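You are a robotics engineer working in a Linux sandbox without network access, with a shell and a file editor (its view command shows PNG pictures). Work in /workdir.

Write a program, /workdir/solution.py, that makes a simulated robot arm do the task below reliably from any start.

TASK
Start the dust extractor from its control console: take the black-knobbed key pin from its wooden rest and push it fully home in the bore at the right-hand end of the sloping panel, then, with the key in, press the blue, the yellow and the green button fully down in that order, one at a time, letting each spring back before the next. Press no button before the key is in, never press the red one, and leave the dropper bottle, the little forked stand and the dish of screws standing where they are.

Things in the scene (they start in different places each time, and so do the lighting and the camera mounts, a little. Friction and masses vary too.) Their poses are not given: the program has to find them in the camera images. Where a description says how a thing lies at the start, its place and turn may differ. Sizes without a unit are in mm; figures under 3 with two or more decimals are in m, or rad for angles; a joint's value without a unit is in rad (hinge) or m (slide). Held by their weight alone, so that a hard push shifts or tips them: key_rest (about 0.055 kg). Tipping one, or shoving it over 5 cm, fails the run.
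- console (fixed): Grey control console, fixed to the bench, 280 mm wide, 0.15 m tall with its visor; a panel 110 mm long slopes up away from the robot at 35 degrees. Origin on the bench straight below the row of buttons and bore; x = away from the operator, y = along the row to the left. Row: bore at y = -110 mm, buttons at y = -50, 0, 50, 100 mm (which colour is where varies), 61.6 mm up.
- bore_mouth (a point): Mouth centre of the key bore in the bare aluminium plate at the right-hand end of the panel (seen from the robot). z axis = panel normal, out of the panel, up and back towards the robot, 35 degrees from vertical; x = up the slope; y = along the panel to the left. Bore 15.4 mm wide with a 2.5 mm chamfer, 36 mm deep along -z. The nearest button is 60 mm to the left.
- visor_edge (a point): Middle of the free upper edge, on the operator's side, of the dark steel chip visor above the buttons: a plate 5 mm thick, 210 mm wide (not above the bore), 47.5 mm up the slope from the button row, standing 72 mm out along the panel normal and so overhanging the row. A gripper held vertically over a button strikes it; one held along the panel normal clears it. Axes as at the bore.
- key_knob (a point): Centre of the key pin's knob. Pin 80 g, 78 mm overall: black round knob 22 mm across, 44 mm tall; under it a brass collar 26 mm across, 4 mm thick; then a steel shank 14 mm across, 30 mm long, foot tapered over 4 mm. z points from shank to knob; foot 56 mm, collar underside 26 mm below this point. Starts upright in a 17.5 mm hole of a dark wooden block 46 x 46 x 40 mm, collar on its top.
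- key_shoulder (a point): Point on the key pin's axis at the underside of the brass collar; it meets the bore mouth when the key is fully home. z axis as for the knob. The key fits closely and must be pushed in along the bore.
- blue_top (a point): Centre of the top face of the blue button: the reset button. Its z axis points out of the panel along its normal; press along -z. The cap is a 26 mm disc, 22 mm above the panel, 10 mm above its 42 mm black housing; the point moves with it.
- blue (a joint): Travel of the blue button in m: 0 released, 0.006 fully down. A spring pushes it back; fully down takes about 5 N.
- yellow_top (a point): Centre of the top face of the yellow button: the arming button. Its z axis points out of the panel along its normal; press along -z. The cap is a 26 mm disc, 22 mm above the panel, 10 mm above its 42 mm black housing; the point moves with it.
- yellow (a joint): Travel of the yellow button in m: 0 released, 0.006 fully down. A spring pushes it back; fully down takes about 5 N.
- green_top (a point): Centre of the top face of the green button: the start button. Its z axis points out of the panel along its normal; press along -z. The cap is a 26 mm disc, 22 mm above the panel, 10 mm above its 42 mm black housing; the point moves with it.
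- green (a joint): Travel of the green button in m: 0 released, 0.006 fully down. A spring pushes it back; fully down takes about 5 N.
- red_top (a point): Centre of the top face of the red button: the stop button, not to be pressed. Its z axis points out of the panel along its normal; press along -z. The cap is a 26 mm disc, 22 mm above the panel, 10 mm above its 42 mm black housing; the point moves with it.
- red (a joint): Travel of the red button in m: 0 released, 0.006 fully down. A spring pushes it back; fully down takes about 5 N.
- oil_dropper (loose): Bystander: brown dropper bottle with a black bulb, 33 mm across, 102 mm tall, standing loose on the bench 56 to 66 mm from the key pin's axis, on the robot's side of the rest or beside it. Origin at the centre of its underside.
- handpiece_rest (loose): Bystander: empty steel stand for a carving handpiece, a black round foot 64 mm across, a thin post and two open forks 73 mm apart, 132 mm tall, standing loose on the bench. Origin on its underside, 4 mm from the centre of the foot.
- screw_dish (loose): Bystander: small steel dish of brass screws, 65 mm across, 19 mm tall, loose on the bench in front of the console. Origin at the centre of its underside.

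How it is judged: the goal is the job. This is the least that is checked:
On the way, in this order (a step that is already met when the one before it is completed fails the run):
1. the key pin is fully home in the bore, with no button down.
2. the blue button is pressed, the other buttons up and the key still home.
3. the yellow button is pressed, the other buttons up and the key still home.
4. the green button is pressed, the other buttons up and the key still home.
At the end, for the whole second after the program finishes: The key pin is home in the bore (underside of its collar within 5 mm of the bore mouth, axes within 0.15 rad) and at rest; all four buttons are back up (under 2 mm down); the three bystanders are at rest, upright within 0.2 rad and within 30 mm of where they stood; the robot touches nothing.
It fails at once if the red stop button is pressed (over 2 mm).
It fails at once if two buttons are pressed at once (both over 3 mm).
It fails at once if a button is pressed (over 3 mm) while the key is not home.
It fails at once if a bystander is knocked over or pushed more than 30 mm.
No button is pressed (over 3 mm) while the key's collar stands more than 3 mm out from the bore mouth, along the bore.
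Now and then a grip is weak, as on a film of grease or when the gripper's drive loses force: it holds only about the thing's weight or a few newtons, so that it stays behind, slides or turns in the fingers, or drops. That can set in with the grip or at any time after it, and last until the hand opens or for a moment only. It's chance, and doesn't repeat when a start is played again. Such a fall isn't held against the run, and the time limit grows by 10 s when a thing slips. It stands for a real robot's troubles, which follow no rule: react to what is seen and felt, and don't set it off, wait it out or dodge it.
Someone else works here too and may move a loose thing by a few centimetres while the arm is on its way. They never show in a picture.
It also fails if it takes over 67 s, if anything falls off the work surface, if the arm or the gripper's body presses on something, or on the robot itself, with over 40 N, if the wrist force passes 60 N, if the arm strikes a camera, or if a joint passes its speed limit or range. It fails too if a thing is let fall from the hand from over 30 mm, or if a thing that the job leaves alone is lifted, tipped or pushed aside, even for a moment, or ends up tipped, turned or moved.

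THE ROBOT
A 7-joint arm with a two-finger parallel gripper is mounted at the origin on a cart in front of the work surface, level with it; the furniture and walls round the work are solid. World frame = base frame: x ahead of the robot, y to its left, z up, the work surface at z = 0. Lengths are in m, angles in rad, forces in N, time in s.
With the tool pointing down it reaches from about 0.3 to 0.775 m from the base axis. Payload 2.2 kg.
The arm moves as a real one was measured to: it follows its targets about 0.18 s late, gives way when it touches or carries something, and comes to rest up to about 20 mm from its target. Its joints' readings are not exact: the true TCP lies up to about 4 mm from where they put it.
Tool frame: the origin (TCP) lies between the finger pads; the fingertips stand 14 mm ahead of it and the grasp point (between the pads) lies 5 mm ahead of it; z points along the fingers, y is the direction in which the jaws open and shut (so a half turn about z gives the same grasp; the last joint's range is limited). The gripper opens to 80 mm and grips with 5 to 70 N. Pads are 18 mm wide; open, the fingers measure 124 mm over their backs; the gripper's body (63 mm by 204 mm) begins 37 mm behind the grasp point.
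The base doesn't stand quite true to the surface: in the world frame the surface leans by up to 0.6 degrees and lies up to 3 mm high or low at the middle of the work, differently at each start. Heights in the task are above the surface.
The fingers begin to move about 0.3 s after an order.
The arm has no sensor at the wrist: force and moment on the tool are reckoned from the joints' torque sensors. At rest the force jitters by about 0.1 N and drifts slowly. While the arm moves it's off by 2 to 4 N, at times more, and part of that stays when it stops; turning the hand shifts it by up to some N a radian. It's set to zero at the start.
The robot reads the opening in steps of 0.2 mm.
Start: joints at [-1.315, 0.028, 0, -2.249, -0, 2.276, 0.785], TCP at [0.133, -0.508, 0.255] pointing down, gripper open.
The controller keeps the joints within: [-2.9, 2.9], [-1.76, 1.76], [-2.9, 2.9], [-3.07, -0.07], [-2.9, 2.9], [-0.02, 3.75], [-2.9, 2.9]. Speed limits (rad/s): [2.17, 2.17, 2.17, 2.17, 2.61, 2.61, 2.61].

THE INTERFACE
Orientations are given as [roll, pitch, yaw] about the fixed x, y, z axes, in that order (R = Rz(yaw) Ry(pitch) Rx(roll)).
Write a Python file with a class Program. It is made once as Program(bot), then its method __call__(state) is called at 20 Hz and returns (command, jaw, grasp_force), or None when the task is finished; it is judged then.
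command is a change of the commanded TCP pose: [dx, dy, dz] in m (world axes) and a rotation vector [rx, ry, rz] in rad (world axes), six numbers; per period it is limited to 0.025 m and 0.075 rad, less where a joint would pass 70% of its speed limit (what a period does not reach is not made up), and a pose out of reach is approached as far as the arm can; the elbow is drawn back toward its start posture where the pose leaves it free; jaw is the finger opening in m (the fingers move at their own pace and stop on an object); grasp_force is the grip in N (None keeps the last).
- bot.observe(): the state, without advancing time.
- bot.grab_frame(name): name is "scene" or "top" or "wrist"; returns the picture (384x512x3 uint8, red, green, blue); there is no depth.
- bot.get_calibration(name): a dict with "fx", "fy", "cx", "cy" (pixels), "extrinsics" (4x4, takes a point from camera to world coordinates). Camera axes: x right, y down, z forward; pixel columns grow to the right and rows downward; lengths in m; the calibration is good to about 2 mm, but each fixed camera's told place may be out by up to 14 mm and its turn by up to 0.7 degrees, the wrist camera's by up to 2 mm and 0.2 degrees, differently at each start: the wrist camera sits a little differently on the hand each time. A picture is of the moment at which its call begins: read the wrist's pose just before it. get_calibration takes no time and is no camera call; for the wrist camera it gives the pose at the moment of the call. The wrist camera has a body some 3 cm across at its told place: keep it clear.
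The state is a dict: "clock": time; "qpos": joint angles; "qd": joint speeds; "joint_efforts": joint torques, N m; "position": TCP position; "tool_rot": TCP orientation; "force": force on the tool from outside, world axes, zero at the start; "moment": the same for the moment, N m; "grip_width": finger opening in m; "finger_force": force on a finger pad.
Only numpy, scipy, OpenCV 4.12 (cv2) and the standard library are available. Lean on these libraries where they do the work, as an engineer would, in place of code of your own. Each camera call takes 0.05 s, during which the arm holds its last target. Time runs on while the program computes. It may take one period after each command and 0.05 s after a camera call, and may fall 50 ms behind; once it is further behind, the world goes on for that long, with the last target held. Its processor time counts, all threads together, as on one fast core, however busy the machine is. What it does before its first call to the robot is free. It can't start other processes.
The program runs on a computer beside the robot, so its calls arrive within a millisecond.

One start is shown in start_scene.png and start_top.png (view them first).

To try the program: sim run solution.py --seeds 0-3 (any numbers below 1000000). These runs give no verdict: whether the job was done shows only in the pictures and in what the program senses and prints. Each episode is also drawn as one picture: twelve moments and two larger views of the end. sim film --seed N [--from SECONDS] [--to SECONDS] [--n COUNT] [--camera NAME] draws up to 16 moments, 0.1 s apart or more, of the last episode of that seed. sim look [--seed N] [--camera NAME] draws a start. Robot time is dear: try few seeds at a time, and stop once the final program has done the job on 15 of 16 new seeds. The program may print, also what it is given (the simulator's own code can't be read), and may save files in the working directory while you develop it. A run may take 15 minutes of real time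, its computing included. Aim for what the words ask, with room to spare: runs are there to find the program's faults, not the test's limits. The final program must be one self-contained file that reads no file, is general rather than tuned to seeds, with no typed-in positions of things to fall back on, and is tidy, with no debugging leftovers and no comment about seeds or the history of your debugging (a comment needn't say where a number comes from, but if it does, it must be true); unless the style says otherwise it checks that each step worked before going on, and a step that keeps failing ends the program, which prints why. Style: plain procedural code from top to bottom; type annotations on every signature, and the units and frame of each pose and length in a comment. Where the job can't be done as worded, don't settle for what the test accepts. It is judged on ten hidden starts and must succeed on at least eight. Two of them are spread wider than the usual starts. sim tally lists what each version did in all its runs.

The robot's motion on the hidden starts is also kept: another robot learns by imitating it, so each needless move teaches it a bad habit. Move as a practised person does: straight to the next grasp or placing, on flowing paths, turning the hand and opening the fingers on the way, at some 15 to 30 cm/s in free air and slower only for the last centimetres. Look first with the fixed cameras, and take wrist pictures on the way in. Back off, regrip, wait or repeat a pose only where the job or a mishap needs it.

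```bash
cd /workdir; ls -la; sim --help; nproc; python3 -V
```

View /workdir/start_scene.png

View /workdir/start_top.png

```text
total 560
drwxr-xr-x  3 agent agent   4096 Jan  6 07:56 .
drwxr-xr-x 23 root  root    4096 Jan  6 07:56 ..
drwxr-xr-x  2 agent agent   4096 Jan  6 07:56 pics
-rw-r--r--  1 agent agent 290968 Jan  1  1970 start_scene.png
-rw-r--r--  1 agent agent 266152 Jan  1  1970 start_top.png
usage: sim [-h] {run,look,film,tally} ...

positional arguments:
  {run,look,film,tally}

options:
  -h, --help            show this help message and exit
4
Python 3.13.15
```

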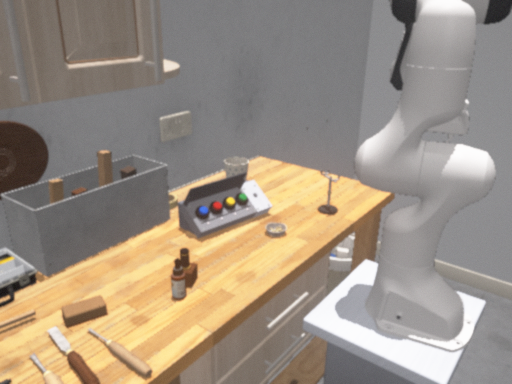

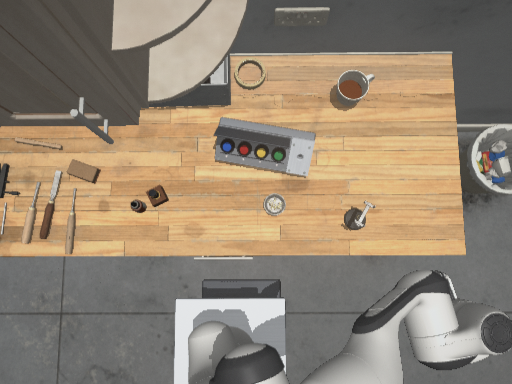

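```bash
cd /workdir; for c in run look film tally; do sim $c --help; done; ls pics; python3 -c "import numpy,scipy,cv2;print(numpy.__version__,scipy.__version__,cv2.__version__)"; pip list 2>/dev/null
```

```bash
cd /workdir; for s in 1 2 3; do sim look --seed $s; done; sim look --seed 1 --camera wrist; ls pics
```

```text
usage: sim run [-h] [--seeds SEEDS] [--film] program

positional arguments:
  program

options:
  -h, --help     show this help message and exit
  --seeds SEEDS
  --film
usage: sim look [-h] [--seed SEED] [--camera CAMERA]

options:
  -h, --help       show this help message and exit
  --seed SEED
  --camera CAMERA
usage: sim film [-h] [--seed SEED] [--from START] [--to STOP] [--n N]
                [--camera CAMERA]

options:
  -h, --help       show this help message and exit
  --seed SEED
  --from START
  --to STOP
  --n N
  --camera CAMERA
usage: sim tally [-h] [program]

positional arguments:
  program

options:
  -h, --help  show this help message and exit
2.3.5 1.16.1 4.12.0
```

```text
picture: /workdir/pics/look_1.png
picture: /workdir/pics/look_2.png
picture: /workdir/pics/look_3.png
picture: /workdir/pics/look_4.png
look_1.png
look_2.png
look_3.png
look_4.png
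```

View /workdir/pics/look_1.png

View /workdir/pics/look_2.png

View /workdir/pics/look_4.png

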